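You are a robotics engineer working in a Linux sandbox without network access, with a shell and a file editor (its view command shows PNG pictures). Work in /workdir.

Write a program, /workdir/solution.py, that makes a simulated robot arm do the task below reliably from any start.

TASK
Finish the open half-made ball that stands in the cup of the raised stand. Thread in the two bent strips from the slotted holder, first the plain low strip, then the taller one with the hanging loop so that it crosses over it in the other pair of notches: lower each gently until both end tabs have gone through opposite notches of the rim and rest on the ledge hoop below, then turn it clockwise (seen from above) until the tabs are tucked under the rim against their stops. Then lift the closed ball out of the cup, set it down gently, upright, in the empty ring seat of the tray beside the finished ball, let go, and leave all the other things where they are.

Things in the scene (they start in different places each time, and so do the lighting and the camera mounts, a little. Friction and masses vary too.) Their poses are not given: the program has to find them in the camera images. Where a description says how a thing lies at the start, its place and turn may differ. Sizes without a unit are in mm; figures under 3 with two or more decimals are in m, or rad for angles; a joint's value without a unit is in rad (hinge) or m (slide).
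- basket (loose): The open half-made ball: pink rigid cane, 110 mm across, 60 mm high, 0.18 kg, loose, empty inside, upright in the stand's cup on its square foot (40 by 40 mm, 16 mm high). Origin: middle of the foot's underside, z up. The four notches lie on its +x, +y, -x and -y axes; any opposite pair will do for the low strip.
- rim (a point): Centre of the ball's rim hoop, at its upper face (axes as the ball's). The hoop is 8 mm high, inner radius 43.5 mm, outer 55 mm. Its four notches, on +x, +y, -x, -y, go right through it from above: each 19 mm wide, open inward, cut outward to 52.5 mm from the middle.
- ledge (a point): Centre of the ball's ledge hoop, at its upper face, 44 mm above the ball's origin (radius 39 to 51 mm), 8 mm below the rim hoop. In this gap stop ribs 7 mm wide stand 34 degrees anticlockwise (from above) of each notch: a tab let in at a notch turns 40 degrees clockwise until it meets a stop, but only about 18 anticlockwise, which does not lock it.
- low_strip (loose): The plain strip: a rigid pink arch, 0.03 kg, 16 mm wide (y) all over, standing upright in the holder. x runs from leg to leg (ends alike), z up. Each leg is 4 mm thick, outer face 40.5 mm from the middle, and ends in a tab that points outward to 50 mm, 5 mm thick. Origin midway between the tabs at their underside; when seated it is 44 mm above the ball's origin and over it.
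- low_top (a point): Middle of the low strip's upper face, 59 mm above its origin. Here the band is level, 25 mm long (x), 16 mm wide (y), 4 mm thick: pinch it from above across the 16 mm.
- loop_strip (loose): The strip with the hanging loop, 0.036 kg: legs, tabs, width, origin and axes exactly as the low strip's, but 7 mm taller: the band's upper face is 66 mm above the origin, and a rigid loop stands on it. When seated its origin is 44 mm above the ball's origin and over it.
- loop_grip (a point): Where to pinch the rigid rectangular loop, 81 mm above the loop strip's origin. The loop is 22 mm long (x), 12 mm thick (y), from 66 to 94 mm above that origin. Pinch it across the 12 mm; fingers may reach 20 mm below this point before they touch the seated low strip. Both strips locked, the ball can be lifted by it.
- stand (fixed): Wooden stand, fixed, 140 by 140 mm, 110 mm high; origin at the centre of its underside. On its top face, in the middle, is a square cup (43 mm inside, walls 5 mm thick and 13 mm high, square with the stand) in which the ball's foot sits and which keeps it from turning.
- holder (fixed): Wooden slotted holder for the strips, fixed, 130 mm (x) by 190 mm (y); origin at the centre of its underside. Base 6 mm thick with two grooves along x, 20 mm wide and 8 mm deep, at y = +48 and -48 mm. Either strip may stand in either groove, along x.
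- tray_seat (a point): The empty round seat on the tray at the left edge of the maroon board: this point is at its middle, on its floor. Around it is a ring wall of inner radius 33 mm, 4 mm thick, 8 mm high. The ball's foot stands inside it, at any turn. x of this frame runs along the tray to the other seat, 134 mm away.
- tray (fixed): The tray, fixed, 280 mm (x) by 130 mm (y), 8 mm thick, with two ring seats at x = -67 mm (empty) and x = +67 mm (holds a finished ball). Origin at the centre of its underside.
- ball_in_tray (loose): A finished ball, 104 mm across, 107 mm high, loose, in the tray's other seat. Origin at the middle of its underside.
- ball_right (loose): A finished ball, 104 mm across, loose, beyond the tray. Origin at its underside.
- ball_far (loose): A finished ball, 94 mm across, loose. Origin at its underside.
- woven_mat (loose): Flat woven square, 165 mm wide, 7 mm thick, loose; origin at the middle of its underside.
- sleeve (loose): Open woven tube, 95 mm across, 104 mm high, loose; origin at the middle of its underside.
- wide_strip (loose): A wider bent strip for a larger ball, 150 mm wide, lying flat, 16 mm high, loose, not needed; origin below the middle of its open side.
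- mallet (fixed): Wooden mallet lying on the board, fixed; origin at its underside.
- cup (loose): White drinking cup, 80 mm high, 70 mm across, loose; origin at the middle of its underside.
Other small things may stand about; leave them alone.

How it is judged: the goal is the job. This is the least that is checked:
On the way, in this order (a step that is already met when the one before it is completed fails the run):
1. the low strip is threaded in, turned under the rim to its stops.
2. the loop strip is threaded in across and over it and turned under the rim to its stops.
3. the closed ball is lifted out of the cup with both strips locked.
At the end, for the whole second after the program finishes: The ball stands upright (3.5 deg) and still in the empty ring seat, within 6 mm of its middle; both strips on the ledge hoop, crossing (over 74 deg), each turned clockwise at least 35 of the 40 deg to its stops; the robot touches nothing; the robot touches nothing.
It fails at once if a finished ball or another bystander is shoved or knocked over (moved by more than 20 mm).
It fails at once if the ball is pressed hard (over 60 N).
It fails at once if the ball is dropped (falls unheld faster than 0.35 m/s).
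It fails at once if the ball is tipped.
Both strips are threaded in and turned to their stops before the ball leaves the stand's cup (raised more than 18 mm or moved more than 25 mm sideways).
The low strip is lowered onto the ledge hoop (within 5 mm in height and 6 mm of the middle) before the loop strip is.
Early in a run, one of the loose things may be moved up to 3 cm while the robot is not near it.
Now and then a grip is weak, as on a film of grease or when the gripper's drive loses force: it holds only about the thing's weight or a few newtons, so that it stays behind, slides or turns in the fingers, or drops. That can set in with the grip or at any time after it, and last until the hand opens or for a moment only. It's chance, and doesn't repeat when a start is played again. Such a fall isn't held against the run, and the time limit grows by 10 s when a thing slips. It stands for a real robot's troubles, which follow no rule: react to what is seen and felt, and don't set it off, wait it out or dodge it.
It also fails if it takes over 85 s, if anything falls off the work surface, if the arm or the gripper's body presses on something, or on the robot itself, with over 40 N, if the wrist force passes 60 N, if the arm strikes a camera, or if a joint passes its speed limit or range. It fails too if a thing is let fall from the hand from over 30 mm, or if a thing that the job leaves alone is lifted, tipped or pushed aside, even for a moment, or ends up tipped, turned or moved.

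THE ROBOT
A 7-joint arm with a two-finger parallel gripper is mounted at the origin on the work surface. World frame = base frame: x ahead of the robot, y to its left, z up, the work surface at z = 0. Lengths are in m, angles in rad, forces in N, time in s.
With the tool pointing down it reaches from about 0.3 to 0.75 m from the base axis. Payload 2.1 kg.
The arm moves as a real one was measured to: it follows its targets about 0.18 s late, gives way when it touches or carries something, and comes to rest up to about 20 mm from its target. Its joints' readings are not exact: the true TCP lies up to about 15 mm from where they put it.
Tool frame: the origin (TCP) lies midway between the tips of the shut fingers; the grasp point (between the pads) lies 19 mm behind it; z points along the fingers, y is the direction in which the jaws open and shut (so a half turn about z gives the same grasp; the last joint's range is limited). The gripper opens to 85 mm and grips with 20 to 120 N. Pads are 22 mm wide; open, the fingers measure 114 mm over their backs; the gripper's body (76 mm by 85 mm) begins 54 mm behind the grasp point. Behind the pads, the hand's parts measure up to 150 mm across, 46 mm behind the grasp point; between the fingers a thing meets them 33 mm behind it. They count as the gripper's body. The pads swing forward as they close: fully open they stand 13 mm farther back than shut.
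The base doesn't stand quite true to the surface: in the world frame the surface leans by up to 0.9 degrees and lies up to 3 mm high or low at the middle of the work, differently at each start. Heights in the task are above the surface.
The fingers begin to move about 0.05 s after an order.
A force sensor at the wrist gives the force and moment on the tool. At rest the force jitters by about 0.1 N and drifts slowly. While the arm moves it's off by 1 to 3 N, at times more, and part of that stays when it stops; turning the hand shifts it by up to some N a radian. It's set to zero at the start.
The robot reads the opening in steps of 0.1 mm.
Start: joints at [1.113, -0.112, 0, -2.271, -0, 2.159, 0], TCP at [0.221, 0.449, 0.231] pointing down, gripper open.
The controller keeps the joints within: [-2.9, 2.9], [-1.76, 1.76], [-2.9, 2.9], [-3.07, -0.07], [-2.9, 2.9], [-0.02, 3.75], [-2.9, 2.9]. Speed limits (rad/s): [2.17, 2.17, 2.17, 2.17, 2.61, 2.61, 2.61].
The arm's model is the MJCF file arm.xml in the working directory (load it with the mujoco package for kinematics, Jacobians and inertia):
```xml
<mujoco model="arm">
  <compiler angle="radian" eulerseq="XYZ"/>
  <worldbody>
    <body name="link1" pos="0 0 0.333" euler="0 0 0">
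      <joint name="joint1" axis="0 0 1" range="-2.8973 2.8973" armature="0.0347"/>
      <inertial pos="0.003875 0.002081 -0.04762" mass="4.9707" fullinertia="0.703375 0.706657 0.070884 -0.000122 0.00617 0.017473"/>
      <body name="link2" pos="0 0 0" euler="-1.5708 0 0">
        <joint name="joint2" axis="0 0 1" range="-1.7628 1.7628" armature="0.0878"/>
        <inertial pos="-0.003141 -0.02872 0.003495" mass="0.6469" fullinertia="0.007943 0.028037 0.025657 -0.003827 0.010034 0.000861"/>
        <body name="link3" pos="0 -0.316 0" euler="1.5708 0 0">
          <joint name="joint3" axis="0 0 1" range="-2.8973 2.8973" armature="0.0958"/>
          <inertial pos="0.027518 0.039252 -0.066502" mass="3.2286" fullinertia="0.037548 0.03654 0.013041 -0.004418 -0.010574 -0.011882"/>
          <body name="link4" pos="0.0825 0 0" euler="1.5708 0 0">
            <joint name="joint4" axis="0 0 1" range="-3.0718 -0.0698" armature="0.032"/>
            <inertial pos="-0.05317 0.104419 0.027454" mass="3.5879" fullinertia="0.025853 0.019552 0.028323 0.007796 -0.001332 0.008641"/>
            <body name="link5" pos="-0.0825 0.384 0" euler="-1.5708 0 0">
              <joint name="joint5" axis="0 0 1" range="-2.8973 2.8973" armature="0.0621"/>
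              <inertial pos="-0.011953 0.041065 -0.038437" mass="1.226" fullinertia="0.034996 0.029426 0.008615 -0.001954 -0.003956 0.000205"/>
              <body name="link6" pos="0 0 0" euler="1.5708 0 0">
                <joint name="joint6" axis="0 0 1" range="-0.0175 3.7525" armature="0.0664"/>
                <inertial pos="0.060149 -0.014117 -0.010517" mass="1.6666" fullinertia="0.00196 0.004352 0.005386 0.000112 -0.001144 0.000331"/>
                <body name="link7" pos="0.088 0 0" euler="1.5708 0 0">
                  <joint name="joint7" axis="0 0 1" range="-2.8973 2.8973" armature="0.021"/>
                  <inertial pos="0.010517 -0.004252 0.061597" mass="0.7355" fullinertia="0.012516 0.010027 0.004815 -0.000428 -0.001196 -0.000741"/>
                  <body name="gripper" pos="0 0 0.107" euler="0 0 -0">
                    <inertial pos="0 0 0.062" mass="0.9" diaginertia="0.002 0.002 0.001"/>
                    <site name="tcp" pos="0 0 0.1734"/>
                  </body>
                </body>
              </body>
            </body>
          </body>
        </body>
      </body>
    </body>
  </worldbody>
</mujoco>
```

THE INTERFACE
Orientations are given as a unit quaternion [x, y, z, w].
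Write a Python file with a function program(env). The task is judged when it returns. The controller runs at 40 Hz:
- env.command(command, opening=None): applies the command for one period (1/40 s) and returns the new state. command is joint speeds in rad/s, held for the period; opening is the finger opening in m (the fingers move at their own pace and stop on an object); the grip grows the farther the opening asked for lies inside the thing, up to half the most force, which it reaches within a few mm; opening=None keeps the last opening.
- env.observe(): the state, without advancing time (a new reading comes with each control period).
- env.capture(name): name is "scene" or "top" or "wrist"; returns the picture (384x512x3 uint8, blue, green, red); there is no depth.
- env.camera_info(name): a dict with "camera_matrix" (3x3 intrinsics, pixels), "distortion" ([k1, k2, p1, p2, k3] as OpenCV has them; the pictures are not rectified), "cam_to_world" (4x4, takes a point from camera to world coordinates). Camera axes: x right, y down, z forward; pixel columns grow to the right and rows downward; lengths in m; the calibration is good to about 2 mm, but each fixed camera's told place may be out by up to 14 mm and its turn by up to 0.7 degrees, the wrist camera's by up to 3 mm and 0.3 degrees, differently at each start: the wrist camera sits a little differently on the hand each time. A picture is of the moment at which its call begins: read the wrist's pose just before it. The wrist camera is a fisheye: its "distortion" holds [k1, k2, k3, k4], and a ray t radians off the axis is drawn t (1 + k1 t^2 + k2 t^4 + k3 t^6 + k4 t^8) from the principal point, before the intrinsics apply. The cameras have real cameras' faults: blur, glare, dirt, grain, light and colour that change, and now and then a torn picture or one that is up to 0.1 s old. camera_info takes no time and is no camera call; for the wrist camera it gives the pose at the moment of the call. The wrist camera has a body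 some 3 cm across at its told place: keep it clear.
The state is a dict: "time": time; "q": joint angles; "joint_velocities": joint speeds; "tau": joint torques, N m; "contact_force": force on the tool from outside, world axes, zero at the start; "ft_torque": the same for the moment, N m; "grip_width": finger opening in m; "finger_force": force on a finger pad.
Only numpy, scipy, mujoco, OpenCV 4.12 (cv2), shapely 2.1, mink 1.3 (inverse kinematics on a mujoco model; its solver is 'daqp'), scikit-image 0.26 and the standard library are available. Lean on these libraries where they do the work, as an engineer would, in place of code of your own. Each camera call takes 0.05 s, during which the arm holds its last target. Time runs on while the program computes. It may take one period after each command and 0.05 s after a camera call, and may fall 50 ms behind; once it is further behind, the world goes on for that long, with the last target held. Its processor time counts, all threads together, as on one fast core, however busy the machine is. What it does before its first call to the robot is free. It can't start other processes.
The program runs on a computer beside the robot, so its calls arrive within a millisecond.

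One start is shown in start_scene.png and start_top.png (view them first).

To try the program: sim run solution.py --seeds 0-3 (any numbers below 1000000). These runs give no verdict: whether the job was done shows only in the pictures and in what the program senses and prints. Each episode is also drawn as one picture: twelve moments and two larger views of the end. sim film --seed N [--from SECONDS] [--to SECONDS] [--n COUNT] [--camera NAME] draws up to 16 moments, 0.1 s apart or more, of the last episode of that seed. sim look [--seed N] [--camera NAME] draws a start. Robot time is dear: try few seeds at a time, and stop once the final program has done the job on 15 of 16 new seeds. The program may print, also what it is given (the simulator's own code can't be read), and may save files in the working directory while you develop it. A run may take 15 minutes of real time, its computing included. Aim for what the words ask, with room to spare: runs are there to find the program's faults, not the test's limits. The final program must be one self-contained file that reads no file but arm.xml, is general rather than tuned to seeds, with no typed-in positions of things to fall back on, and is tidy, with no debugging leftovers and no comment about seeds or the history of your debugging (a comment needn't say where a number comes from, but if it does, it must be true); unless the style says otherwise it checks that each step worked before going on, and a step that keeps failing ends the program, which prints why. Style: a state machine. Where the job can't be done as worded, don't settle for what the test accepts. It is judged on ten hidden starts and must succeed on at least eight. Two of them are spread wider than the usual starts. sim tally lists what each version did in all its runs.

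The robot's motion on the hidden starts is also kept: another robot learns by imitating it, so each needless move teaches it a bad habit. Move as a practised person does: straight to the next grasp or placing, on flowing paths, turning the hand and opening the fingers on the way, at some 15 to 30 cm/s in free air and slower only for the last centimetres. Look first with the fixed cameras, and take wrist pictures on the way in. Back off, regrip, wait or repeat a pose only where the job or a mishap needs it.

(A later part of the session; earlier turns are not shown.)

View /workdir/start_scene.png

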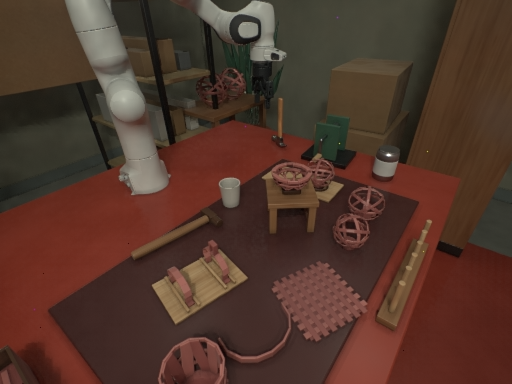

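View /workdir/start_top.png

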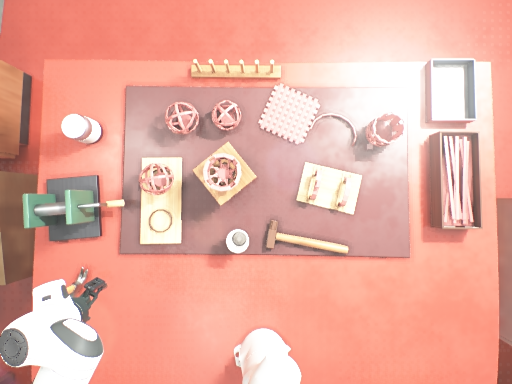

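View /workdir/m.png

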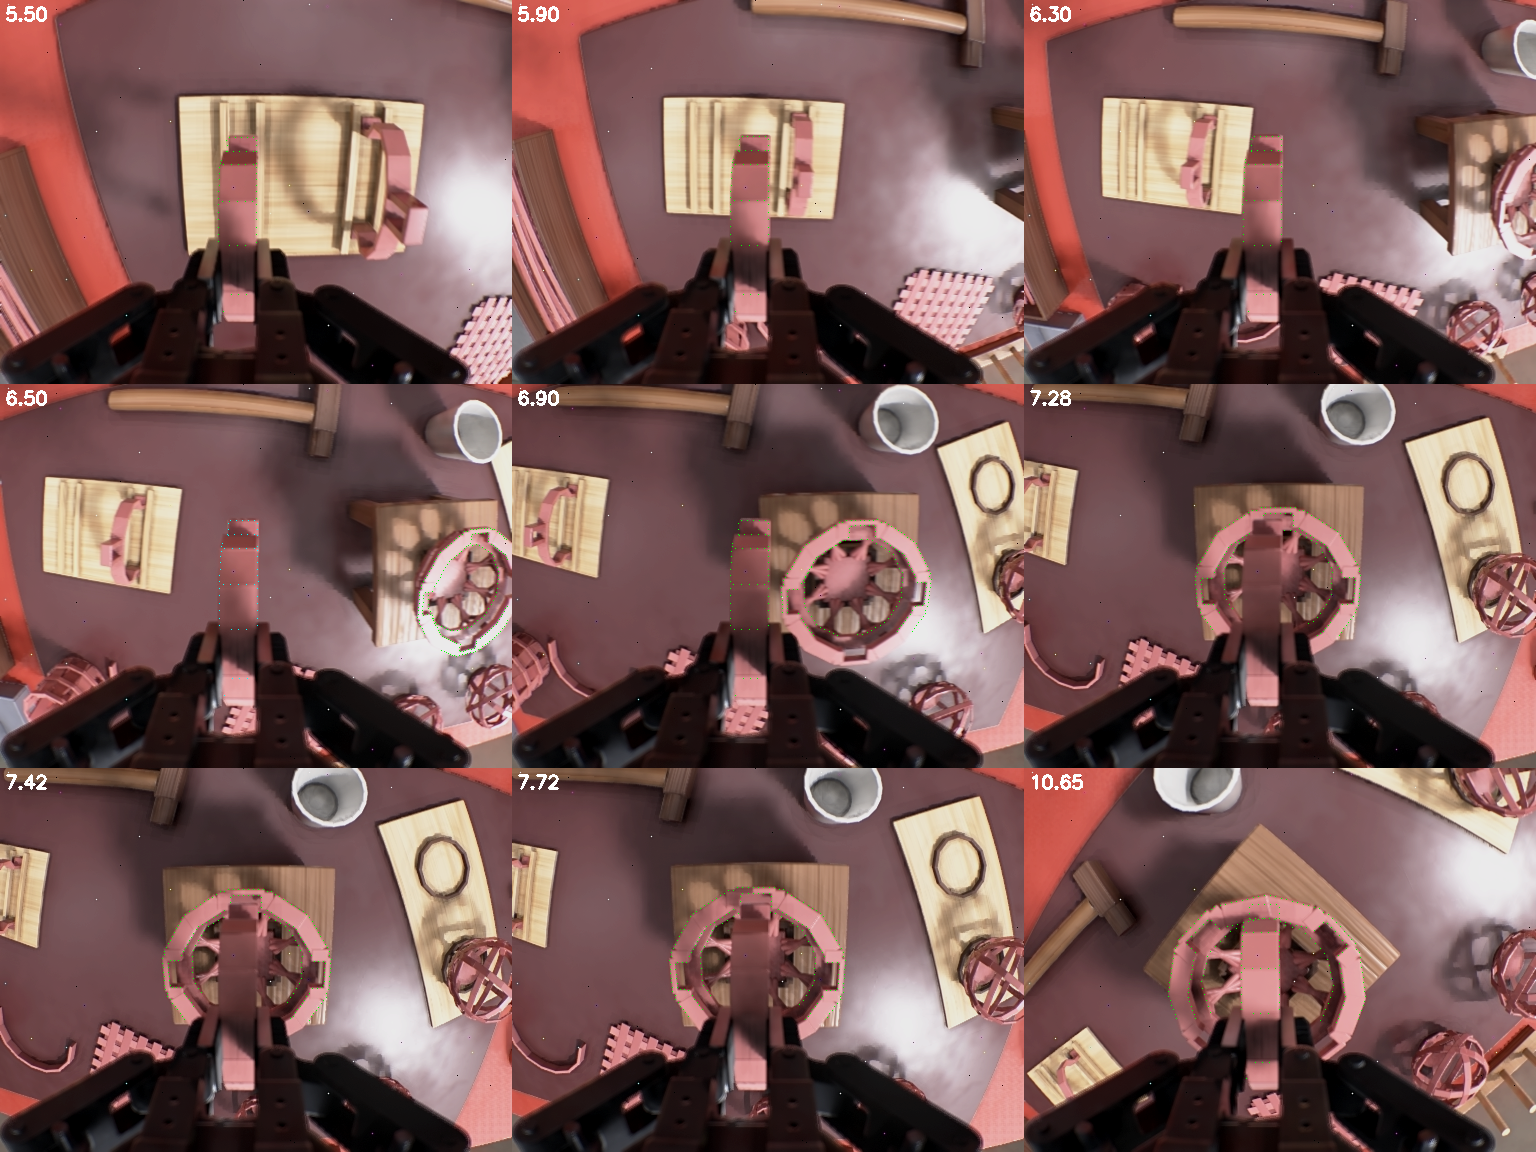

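```bash
cd /workdir; python dev/show.py 3 s 2.5 5.4 2; echo; python dev/show.py 3 s 18.9 30 3
```

```text
2.54 [374.4 -40.2 228.6  16.9] [-0.1  0.5  0.1  0.   0.   0.1] [-0.8 -0.8  0.5] [-0.02  0.05 -0.01] 36.0 0.0
2.59 [379.1 -55.2 228.4  15.5] [-0.1  0.8 -0.2  0.   0.1  0.1] [ 0.8 -0.5 -2.2] [-0.03  0.08  0.01] 36.0 0.0
2.64 [384.  -70.3 228.2  14. ] [-0.1  0.9 -0.4  0.   0.1  0.1] [ 2.   1.2 -2.2] [-0.01  0.08 -0.01] 36.0 0.0
2.89 [ 404.1 -134.6  226.2    8.3] [-4.4 11.7 -3.3  0.1  0.5  1.5] [-0.1 -2.6 -0.6] [-0.31  0.   -0.02] 36.0 0.0
3.05 [ 412.  -160.   224.7    5.4] [-14.7  29.3  -9.6   0.1   1.2   2.3] [-0.1 -0.3 -0.1] [ 0.08 -0.01 -0.  ] 36.0 0.0
3.10 [ 414.3 -174.9  224.6    4. ] [-18.2  27.4 -11.3   0.2   1.4   2. ] [-1.7 -1.1 -0.3] [-0.15 -0.03  0.  ] 36.0 0.0
3.15 [ 416.3 -190.7  224.1    2.4] [-21.7  24.7 -13.1   0.3   1.7   1.5] [-2.3  3.5 -0.8] [0.33 0.24 0.01] 36.0 0.0
3.20 [ 421.1 -210.3  224.9    0.5] [-22.3  18.1 -13.    0.4   1.6   0.7] [-3.4  1.1 -3. ] [0.2  0.5  0.02] 36.0 0.0
3.30 [ 443.5 -256.5  234.3   -3. ] [-9.1 -2.1 -3.3 -0.1  0.2 -0.5] [ 1.5 -2.9  0.8] [-0.3  -0.02 -0.02] 36.0 0.0
3.35 [ 453.8 -276.1  238.    -4.4] [-2.6 -9.1  1.2 -0.3 -0.4 -0.7] [ 1.6 -5.   1.3] [-0.52 -0.21 -0.05] 36.0 0.0
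3.40 [ 460.2 -289.7  238.7   -5.3] [  0.2 -10.9   2.5  -0.2  -0.4  -0.5] [ 0.  -3.9  0.8] [-0.43  0.01 -0.03] 36.0 0.0
3.45 [ 464.  -298.1  237.2   -6. ] [ 0.7 -8.7  1.2  0.  -0.1 -0.3] [-0.5 -1.8  0.6] [-0.22  0.08 -0.01] 36.0 0.0
3.55 [ 470.8 -308.9  229.    -7.6] [ 1.6 -1.5 -2.1  0.3  0.2 -0.1] [-0.4  1.6  1.6] [ 0.08  0.07 -0.01] 36.0 0.0
3.60 [ 474.  -314.2  221.9   -8.3] [ 2.3  0.9 -2.4  0.3  0.1 -0.1] [-0.1 -0.6  1. ] [-0.07  0.07 -0.02] 36.0 0.0
3.65 [ 476.4 -319.7  213.4   -8.8] [ 2.5  2.2 -1.5  0.3  0.1  0. ] [ 1.3 -0.4  1. ] [ 0.01  0.03 -0.  ] 36.0 0.0
3.70 [ 477.9 -325.9  203.8   -9.4] [ 2.2  2.1 -0.   0.2  0.1  0. ] [ 1.2  0.3 -0.1] [0.02 0.08 0.  ] 36.0 0.0
3.75 [ 478.7 -332.6  193.8   -9.9] [ 1.7  0.8  1.3  0.2 -0.  -0. ] [-0.1 -0.3  0.2] [-0.03  0.07  0.  ] 36.0 0.0
3.85 [ 479.2 -344.9  172.3  -10.9] [ 0.3 -2.9  2.6 -0.  -0.2 -0.2] [-0.4 -1.5 -0.2] [-0.11  0.1  -0.02] 36.0 0.0
3.90 [ 479.  -349.1  160.9  -11.3] [-0.5 -4.   2.5 -0.  -0.2 -0.3] [-0.  -1.2  0.1] [-0.12  0.15 -0.03] 36.0 0.0
4.00 [ 479.8 -352.9  137.7  -11.5] [-0.6 -4.   1.6 -0.  -0.1 -0.2] [ 0.2 -1.9  0.1] [-0.07  0.14  0.  ] 36.0 0.0
4.05 [ 480.6 -353.   126.8  -11.5] [ 0.1 -3.3  0.8 -0.  -0.1 -0.1] [-0.2 -0.9 -0.8] [-0.04  0.14  0.  ] 36.0 0.0
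4.10 [ 481.2 -352.7  117.4  -11.5] [ 0.6 -2.4  0.1 -0.  -0.1  0. ] [ 0.6 -0.4 -1.1] [-0.02  0.07  0.  ] 36.0 0.0
4.20 [ 481.1 -352.5  103.8  -11.5] [ 0.5 -1.6 -1.  -0.  -0.   0.1] [ 1.2 -0.1 -0.8] [-0.02  0.12  0.  ] 36.0 0.0
4.25 [ 480.9 -352.4   98.7  -11.5] [ 0.3 -1.4 -1.2 -0.  -0.   0.1] [ 0.1 -0.6 -0.8] [0.02 0.16 0.01] 36.0 0.0
4.30 [ 480.7 -352.3   94.3  -11.5] [ 0.  -1.1 -0.9 -0.   0.   0.1] [ 0.4 -0.4 -0.1] [ 0.01  0.13 -0.01] 36.0 0.0
4.40 [ 480.5 -351.8   85.8  -11.6] [-0.3 -0.8  0.2 -0.   0.  -0. ] [ 0.1 -0.4  0.3] [ 0.    0.13 -0.01] 36.0 0.0
4.45 [ 480.7 -351.5   81.5  -11.7] [-0.2 -0.6  0.6 -0.  -0.  -0.1] [-0.6 -0.2  0.2] [0.02 0.18 0.01] 36.0 0.0
4.50 [ 480.9 -351.2   77.1  -11.7] [-0.2 -0.5  1.  -0.  -0.  -0.1] [-0.3 -0.  -0.2] [ 0.01  0.12 -0.01] 36.0 0.0
4.55 [ 481.1 -351.    72.8  -11.7] [-0.  -0.4  1.3 -0.1 -0.  -0.1] [-0.   0.5 -0.4] [0.03 0.15 0.  ] 36.0 0.0
4.60 [ 481.3 -351.    69.1  -11.7] [ 0.1 -0.5  1.3 -0.1 -0.  -0. ] [ 0.   0.  -0.6] [0.02 0.15 0.  ] 36.0 0.0
4.65 [ 481.3 -351.    66.4  -11.7] [ 0.1 -0.6  1.  -0.1 -0.  -0. ] [-0.1  0.1 -0.8] [0.03 0.15 0.  ] 36.0 0.0
4.70 [ 481.2 -351.1   64.9  -11.7] [-0.  -0.8  0.4 -0.1 -0.  -0. ] [ 0.  -0.1 -0.3] [ 0.02  0.15 -0.01] 36.0 0.0
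4.75 [ 481.  -351.1   64.   -11.7] [-0.2 -0.9 -0.1 -0.1 -0.  -0. ] [ 0.1 -0.2 -0.5] [0.01 0.15 0.  ] 36.0 0.0
4.80 [ 480.7 -351.    63.7  -11.7] [-0.5 -0.8 -0.4 -0.1  0.  -0. ] [-0.3 -0.2 -0.5] [0.02 0.17 0.  ] 30.1 0.0
4.85 [ 480.5 -350.9   63.6  -11.7] [-0.7 -0.7 -0.5 -0.1  0.  -0. ] [-0.4  0.1 -0.4] [ 0.01  0.17 -0.  ] 22.8 0.0
4.90 [ 480.6 -350.8   63.6  -11.7] [-0.6 -0.6 -0.5 -0.1  0.  -0. ] [-0.9  0.3  2.7] [ 0.09  0.27 -0.  ] 15.4 17.0
4.95 [ 480.8 -350.8   64.   -11.7] [-0.4 -0.7 -0.1 -0.1  0.  -0. ] [-0.3 -0.3 -0.1] [-0.01  0.13 -0.01] 13.9 58.4
5.00 [ 480.9 -350.7   64.   -11.7] [-0.3 -0.6 -0.1 -0.1 -0.  -0. ] [-0.4 -0.1 -0.8] [ 0.06  0.16 -0.  ] 13.9 58.4
5.05 [ 481.  -350.6   64.   -11.7] [-0.2 -0.5 -0.1 -0.1 -0.  -0. ] [ 0.1 -0.3 -0.5] [ 0.01  0.11 -0.01] 13.9 58.4
5.10 [ 481.  -350.6   64.1  -11.7] [-0.2 -0.4 -0.1 -0.1 -0.  -0. ] [-0.1 -0.3 -0.9] [0.03 0.16 0.  ] 13.9 58.4
5.15 [ 481.3 -350.6   64.6  -11.7] [-0.4 -0.3 -0.3 -0.1 -0.  -0. ] [-0.3 -0.2 -1.6] [ 0.02  0.21 -0.01] 13.9 58.5
5.20 [ 481.9 -350.7   66.7  -11.7] [-0.6 -0.1 -0.7 -0.1  0.   0. ] [-0.4 -0.4 -2.2] [ 0.02  0.19 -0.01] 13.9 58.5
5.25 [ 482.7 -350.8   71.   -11.6] [-0.8  0.1 -1.1 -0.   0.   0. ] [ 0.2 -1.2 -2.1] [ 0.02  0.17 -0.  ] 13.9 58.5
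5.30 [ 483.6 -350.9   77.9  -11.6] [-0.9  0.3 -1.5 -0.   0.   0. ] [ 0.4 -0.3 -2.8] [0.02 0.16 0.  ] 13.9 58.5
5.40 [ 485.1 -350.9   99.1  -11.7] [-0.9  0.7 -1.4  0.1  0.1  0. ] [ 0.4  0.1 -0.7] [ 0.01  0.15 -0.01] 13.9 58.5

18.91 [ 527.8   70.6  242.2 -130.2] [-0.2 -0.7 -0.   0.   0.   0.2] [-0.4  0.4 -0.5] [0.39 0.2  0.06] 10.8 58.5
18.98 [ 527.7   71.3  242.2 -131.6] [-0.3 -0.  -0.   0.   0.   0.3] [-2.1  1.1 -0.3] [0.58 0.57 0.1 ] 10.8 58.5
19.06 [ 527.6   72.1  242.2 -132.9] [-0.4  0.8 -0.   0.   0.   0.4] [-2.1  0.5 -0.3] [0.37 0.73 0.26] 10.8 58.6
19.18 [ 527.6   72.1  242.2 -134.4] [-0.  -0.  -0.  -0.   0.  -1.1] [-2.1  0.1 -0.5] [0.42 0.63 0.72] 10.8 59.0
19.26 [ 527.4   72.   242.2 -134.3] [-0.2 -0.1 -0.  -0.   0.  -0.9] [-0.8  0.4 -0.2] [0.45 0.24 0.61] 10.8 58.9
19.33 [ 527.1   72.   242.9 -133.1] [-0.6 -0.1 -1.  -0.   0.1  0.3] [-0.2  0.1 -3.9] [ 0.38 -0.04  0.18] 10.8 58.7
19.41 [ 527.    72.1  246.3 -132.8] [-0.7  0.1 -4.   0.   0.1  0.5] [ 0.8  1.  -7. ] [ 0.79 -0.38  0.11] 10.8 58.7
19.48 [ 527.1   72.1  250.6 -132.8] [-0.8  0.2 -7.6 -0.   0.2  0.5] [ 1.2  0.9 -7.3] [ 0.77 -0.46  0.09] 10.8 58.9
19.56 [ 527.    72.2  256.9 -132.9] [-0.8  0.2 -9.1 -0.   0.3  0.5] [ 2.1  1.1 -5.1] [ 0.61 -0.41  0.04] 10.8 59.1
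19.63 [ 525.2   73.1  265.8 -133.1] [-1.9 -0.3 -7.7 -0.1  0.5  0.2] [ 0.9 -1.  -2.2] [ 0.05 -0.08 -0.  ] 10.8 59.2
19.76 [ 520.1   81.5  276.4 -133.3] [-2.8 -1.7 -0.8 -0.1  0.4  0. ] [ 1.7 -3.6 -2. ] [-0.29 -0.23  0.03] 10.8 59.2
19.83 [ 516.1   93.3  279.7 -133.3] [-1.7 -1.9  2.5 -0.   0.   0. ] [ 1.8 -3.5 -2.1] [-0.13 -0.17  0.01] 10.8 59.2
19.96 [ 505.9  119.6  279.9 -133.2] [-0.6 -2.   2.9 -0.2 -0.  -0. ] [-1.5 -2.1 -1.9] [-0.1  -0.03 -0.01] 10.8 59.2
20.03 [ 499.2  137.5  277.8 -133. ] [ 0.  -0.7  0.9 -0.3  0.   0. ] [-0.9 -0.4 -3. ] [ 0.04  0.01 -0.  ] 10.8 59.2
20.16 [ 487.5  167.1  274.9 -132.6] [ 0.7  1.2 -2.  -0.2  0.2  0.1] [-0.4 -1.8 -4.5] [-0.1  -0.05  0.  ] 10.8 59.2
20.23 [ 479.9  185.   274.5 -132.5] [ 0.6  1.5 -2.5 -0.2  0.2  0.2] [-0.5 -0.5 -3.4] [0.05 0.   0.02] 10.8 59.2
20.36 [ 467.   214.3  276.1 -132.6] [ 0.9 -0.3 -1.3 -0.1  0.1  0. ] [-0.8 -1.1 -2.9] [-0.13  0.02 -0.01] 10.8 59.2
20.43 [ 459.1  232.8  277.2 -132.7] [ 0.9 -0.4 -0.3 -0.   0.  -0. ] [ 0.3 -1.4 -3.2] [ 0.   -0.02  0.01] 10.8 59.2
20.56 [ 445.7  262.1  278.2 -132.7] [-0.2 -1.   0.6  0.  -0.1 -0. ] [ 0.6 -0.1 -2.6] [ 0.1   0.08 -0.01] 10.8 59.2
20.63 [ 439.   277.   278.3 -132.4] [-1.2 -0.5  0.7  0.  -0.1  0.3] [-0.5  1.5 -3.2] [ 0.29  0.1  -0.  ] 10.8 59.2
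20.76 [ 432.4  291.5  270.9 -131.7] [-2.   0.3  0.8 -0.   0.   1. ] [-1.6  0.4 -1. ] [ 0.29  0.15 -0.  ] 10.8 59.3
20.83 [ 431.9  294.7  258.3 -131.4] [-1.4  0.6  1.2 -0.1  0.1  1.2] [-0.1  0.1 -1.5] [0.18 0.16 0.  ] 10.8 59.3
20.96 [ 433.8  295.9  231.5 -131.5] [ 0.7  1.3  0.9 -0.  -0.   1.2] [ 0.4  0.1 -2.2] [0.1 0.  0. ] 10.8 59.3
21.03 [ 434.5  296.3  214.5 -131.5] [ 1.4  1.7 -0.1 -0.  -0.   1.2] [-0.2  0.4 -3.4] [ 0.1  -0.01  0.01] 10.8 59.3
21.16 [ 434.2  295.4  187.4 -131.6] [ 1.   0.9 -0.6 -0.1  0.1  1. ] [ 0.6 -0.  -4. ] [0.04 0.06 0.02] 10.8 59.3
21.23 [ 434.   294.7  174.2 -131.7] [ 0.8  0.2 -0.4 -0.1  0.   0.9] [ 0.1  0.3 -5.5] [0.01 0.08 0.01] 10.8 59.2
21.31 [ 433.7  294.3  167.2 -131.7] [ 0.5 -0.1 -0.4 -0.1  0.   0.9] [-0.3 -0.1 -5.5] [0.06 0.08 0.01] 10.8 59.2
21.38 [ 433.3  294.3  165.6 -131.7] [ 0.2 -0.2 -0.3 -0.  -0.   0.9] [-0.4 -0.5 -3.2] [ 0.04  0.08 -0.  ] 10.8 59.2
21.46 [ 433.3  294.3  165.3 -131.7] [ 0.1 -0.2  0.1 -0.  -0.1  0.9] [ 0.1 -0.3 -2.8] [ 0.04  0.02 -0.  ] 10.8 59.2
21.53 [ 433.2  294.3  164.6 -131.7] [-0.  -0.3  0.6 -0.  -0.1  0.9] [-0.3 -0.3 -2.9] [0.04 0.03 0.02] 10.8 59.2
21.61 [ 433.2  294.4  163.2 -131.7] [-0.1 -0.2  1.  -0.  -0.1  0.9] [-0.5 -0.4 -2.8] [ 0.04  0.03 -0.01] 10.8 59.2
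21.68 [ 433.4  294.7  161.  -131.7] [-0.   0.   1.1  0.  -0.1  0.9] [-0.2 -0.2 -2.4] [ 0.05  0.03 -0.01] 10.8 59.2
21.76 [ 433.6  295.   158.2 -131.7] [ 0.1  0.2  0.9  0.  -0.1  0.9] [ 0.1 -0.  -2.8] [0.06 0.05 0.  ] 10.8 59.2
21.83 [ 433.8  295.1  155.1 -131.7] [ 0.2  0.3  0.4 -0.  -0.1  0.9] [-0.4 -0.4 -2.7] [0.07 0.05 0.03] 10.8 59.2
21.91 [ 433.9  295.2  152.  -131.7] [ 0.2  0.3 -0.1 -0.  -0.   0.9] [-0.1  0.1 -3.4] [ 0.06  0.04 -0.01] 10.8 59.2
21.98 [ 434.   295.2  149.1 -131.8] [ 0.2  0.2 -0.4 -0.  -0.   0.9] [-0.2 -0.1 -3.4] [0.06 0.05 0.  ] 10.8 59.2
22.06 [ 434.   295.3  146.4 -131.8] [ 0.2  0.2 -0.5 -0.   0.   0.9] [ 0.1  0.  -3.6] [0.07 0.04 0.01] 10.8 59.2
22.13 [ 434.1  295.3  144.  -131.8] [ 0.1  0.2 -0.3 -0.   0.   0.9] [-0.1 -0.6 -3.3] [ 0.05  0.05 -0.01] 10.8 59.2
22.21 [ 434.1  295.3  141.7 -131.8] [ 0.   0.1  0.1 -0.  -0.   0.9] [-0.1 -0.3 -3.1] [0.06 0.04 0.  ] 10.8 59.2
22.28 [ 434.7  295.8  140.1 -131.8] [ 0.6  0.5  1.1  0.1 -0.1  0.9] [-0.5  0.  -0.6] [ 0.04  0.08 -0.01] 10.8 59.5
22.36 [ 435.2  296.3  139.1 -131.8] [ 1.   0.9  2.7  0.1 -0.2  0.9] [-0.9  0.3  0.7] [0.09 0.15 0.01] 10.8 59.6
22.43 [ 435.4  296.5  138.8 -131.8] [ 0.1  0.1 -0.3  0.  -0.   0. ] [-0.2 -0.1  0.4] [ 0.11 -0.02  0.  ] 13.1 0.0
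22.51 [ 435.5  296.6  139.2 -131.6] [ 0.3  0.2  0.1  0.  -0.1  0.1] [-0.8 -0.3 -0.1] [0.04 0.06 0.02] 24.0 0.0
22.58 [ 435.8  296.8  140.4 -131.6] [ 0.6  0.5  1.3  0.1 -0.2  0.2] [-0.3 -0.5  0.3] [ 0.06  0.05 -0.01] 34.9 0.0
22.66 [ 435.9  296.9  140.7 -131.6] [ 0.7  0.5  1.6  0.1 -0.2  0.2] [-0.4 -0.5 -0.5] [0.03 0.09 0.01] 36.0 0.0
22.73 [ 435.8  296.8  140.9 -131.6] [ 0.6  0.4  1.6  0.1 -0.2  0.2] [-0.  -0.2 -0.7] [0.09 0.03 0.  ] 36.0 0.0
22.81 [ 435.4  296.5  143.5 -131.6] [ 0.3  0.3  1.7  0.1 -0.1  0.2] [-0.4 -0.2 -1.8] [0.08 0.05 0.  ] 36.0 0.0
22.88 [ 434.8  296.2  151.  -131.5] [ 0.   0.2  1.4  0.1 -0.1  0.2] [-0.6 -0.2 -1.3] [0.06 0.04 0.01] 36.0 0.0
22.96 [ 434.2  295.9  161.6 -131.5] [-0.1  0.2  1.   0.1 -0.1  0.2] [-0.2 -0.6  0.8] [ 0.07  0.04 -0.  ] 36.0 0.0
23.03 [ 433.5  295.5  172.6 -131.5] [-0.4  0.2  0.8  0.1 -0.1  0.2] [ 0.7 -0.4  0.1] [0.06 0.04 0.01] 36.0 0.0
23.11 [ 432.9  295.1  183.5 -131.5] [-0.5  0.3  0.5  0.1 -0.   0.3] [-0.9  0.1 -0.5] [0.06 0.04 0.01] 36.0 0.0
23.18 [ 432.5  294.9  194.4 -131.5] [-0.5  0.4  0.2  0.1 -0.   0.3] [ 0.  -0.3  1.2] [0.06 0.05 0.02] 36.0 0.0
23.26 [ 432.1  294.7  203.7 -131.5] [-0.6  0.5 -0.1  0.1  0.   0.3] [-0.1  0.1  1.2] [0.08 0.04 0.01] 36.0 0.0
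23.33 [ 431.8  294.5  208.5 -131.5] [-0.6  0.5  0.   0.   0.1  0.3] [ 0.3 -0.9  1. ] [ 0.06  0.03 -0.  ] 36.0 0.0
23.41 [ 431.8  294.6  209.4 -131.5] [-0.6  0.5  0.4  0.   0.1  0.3] [-0.2 -0.5 -0.3] [0.05 0.04 0.02] 36.0 0.0
```

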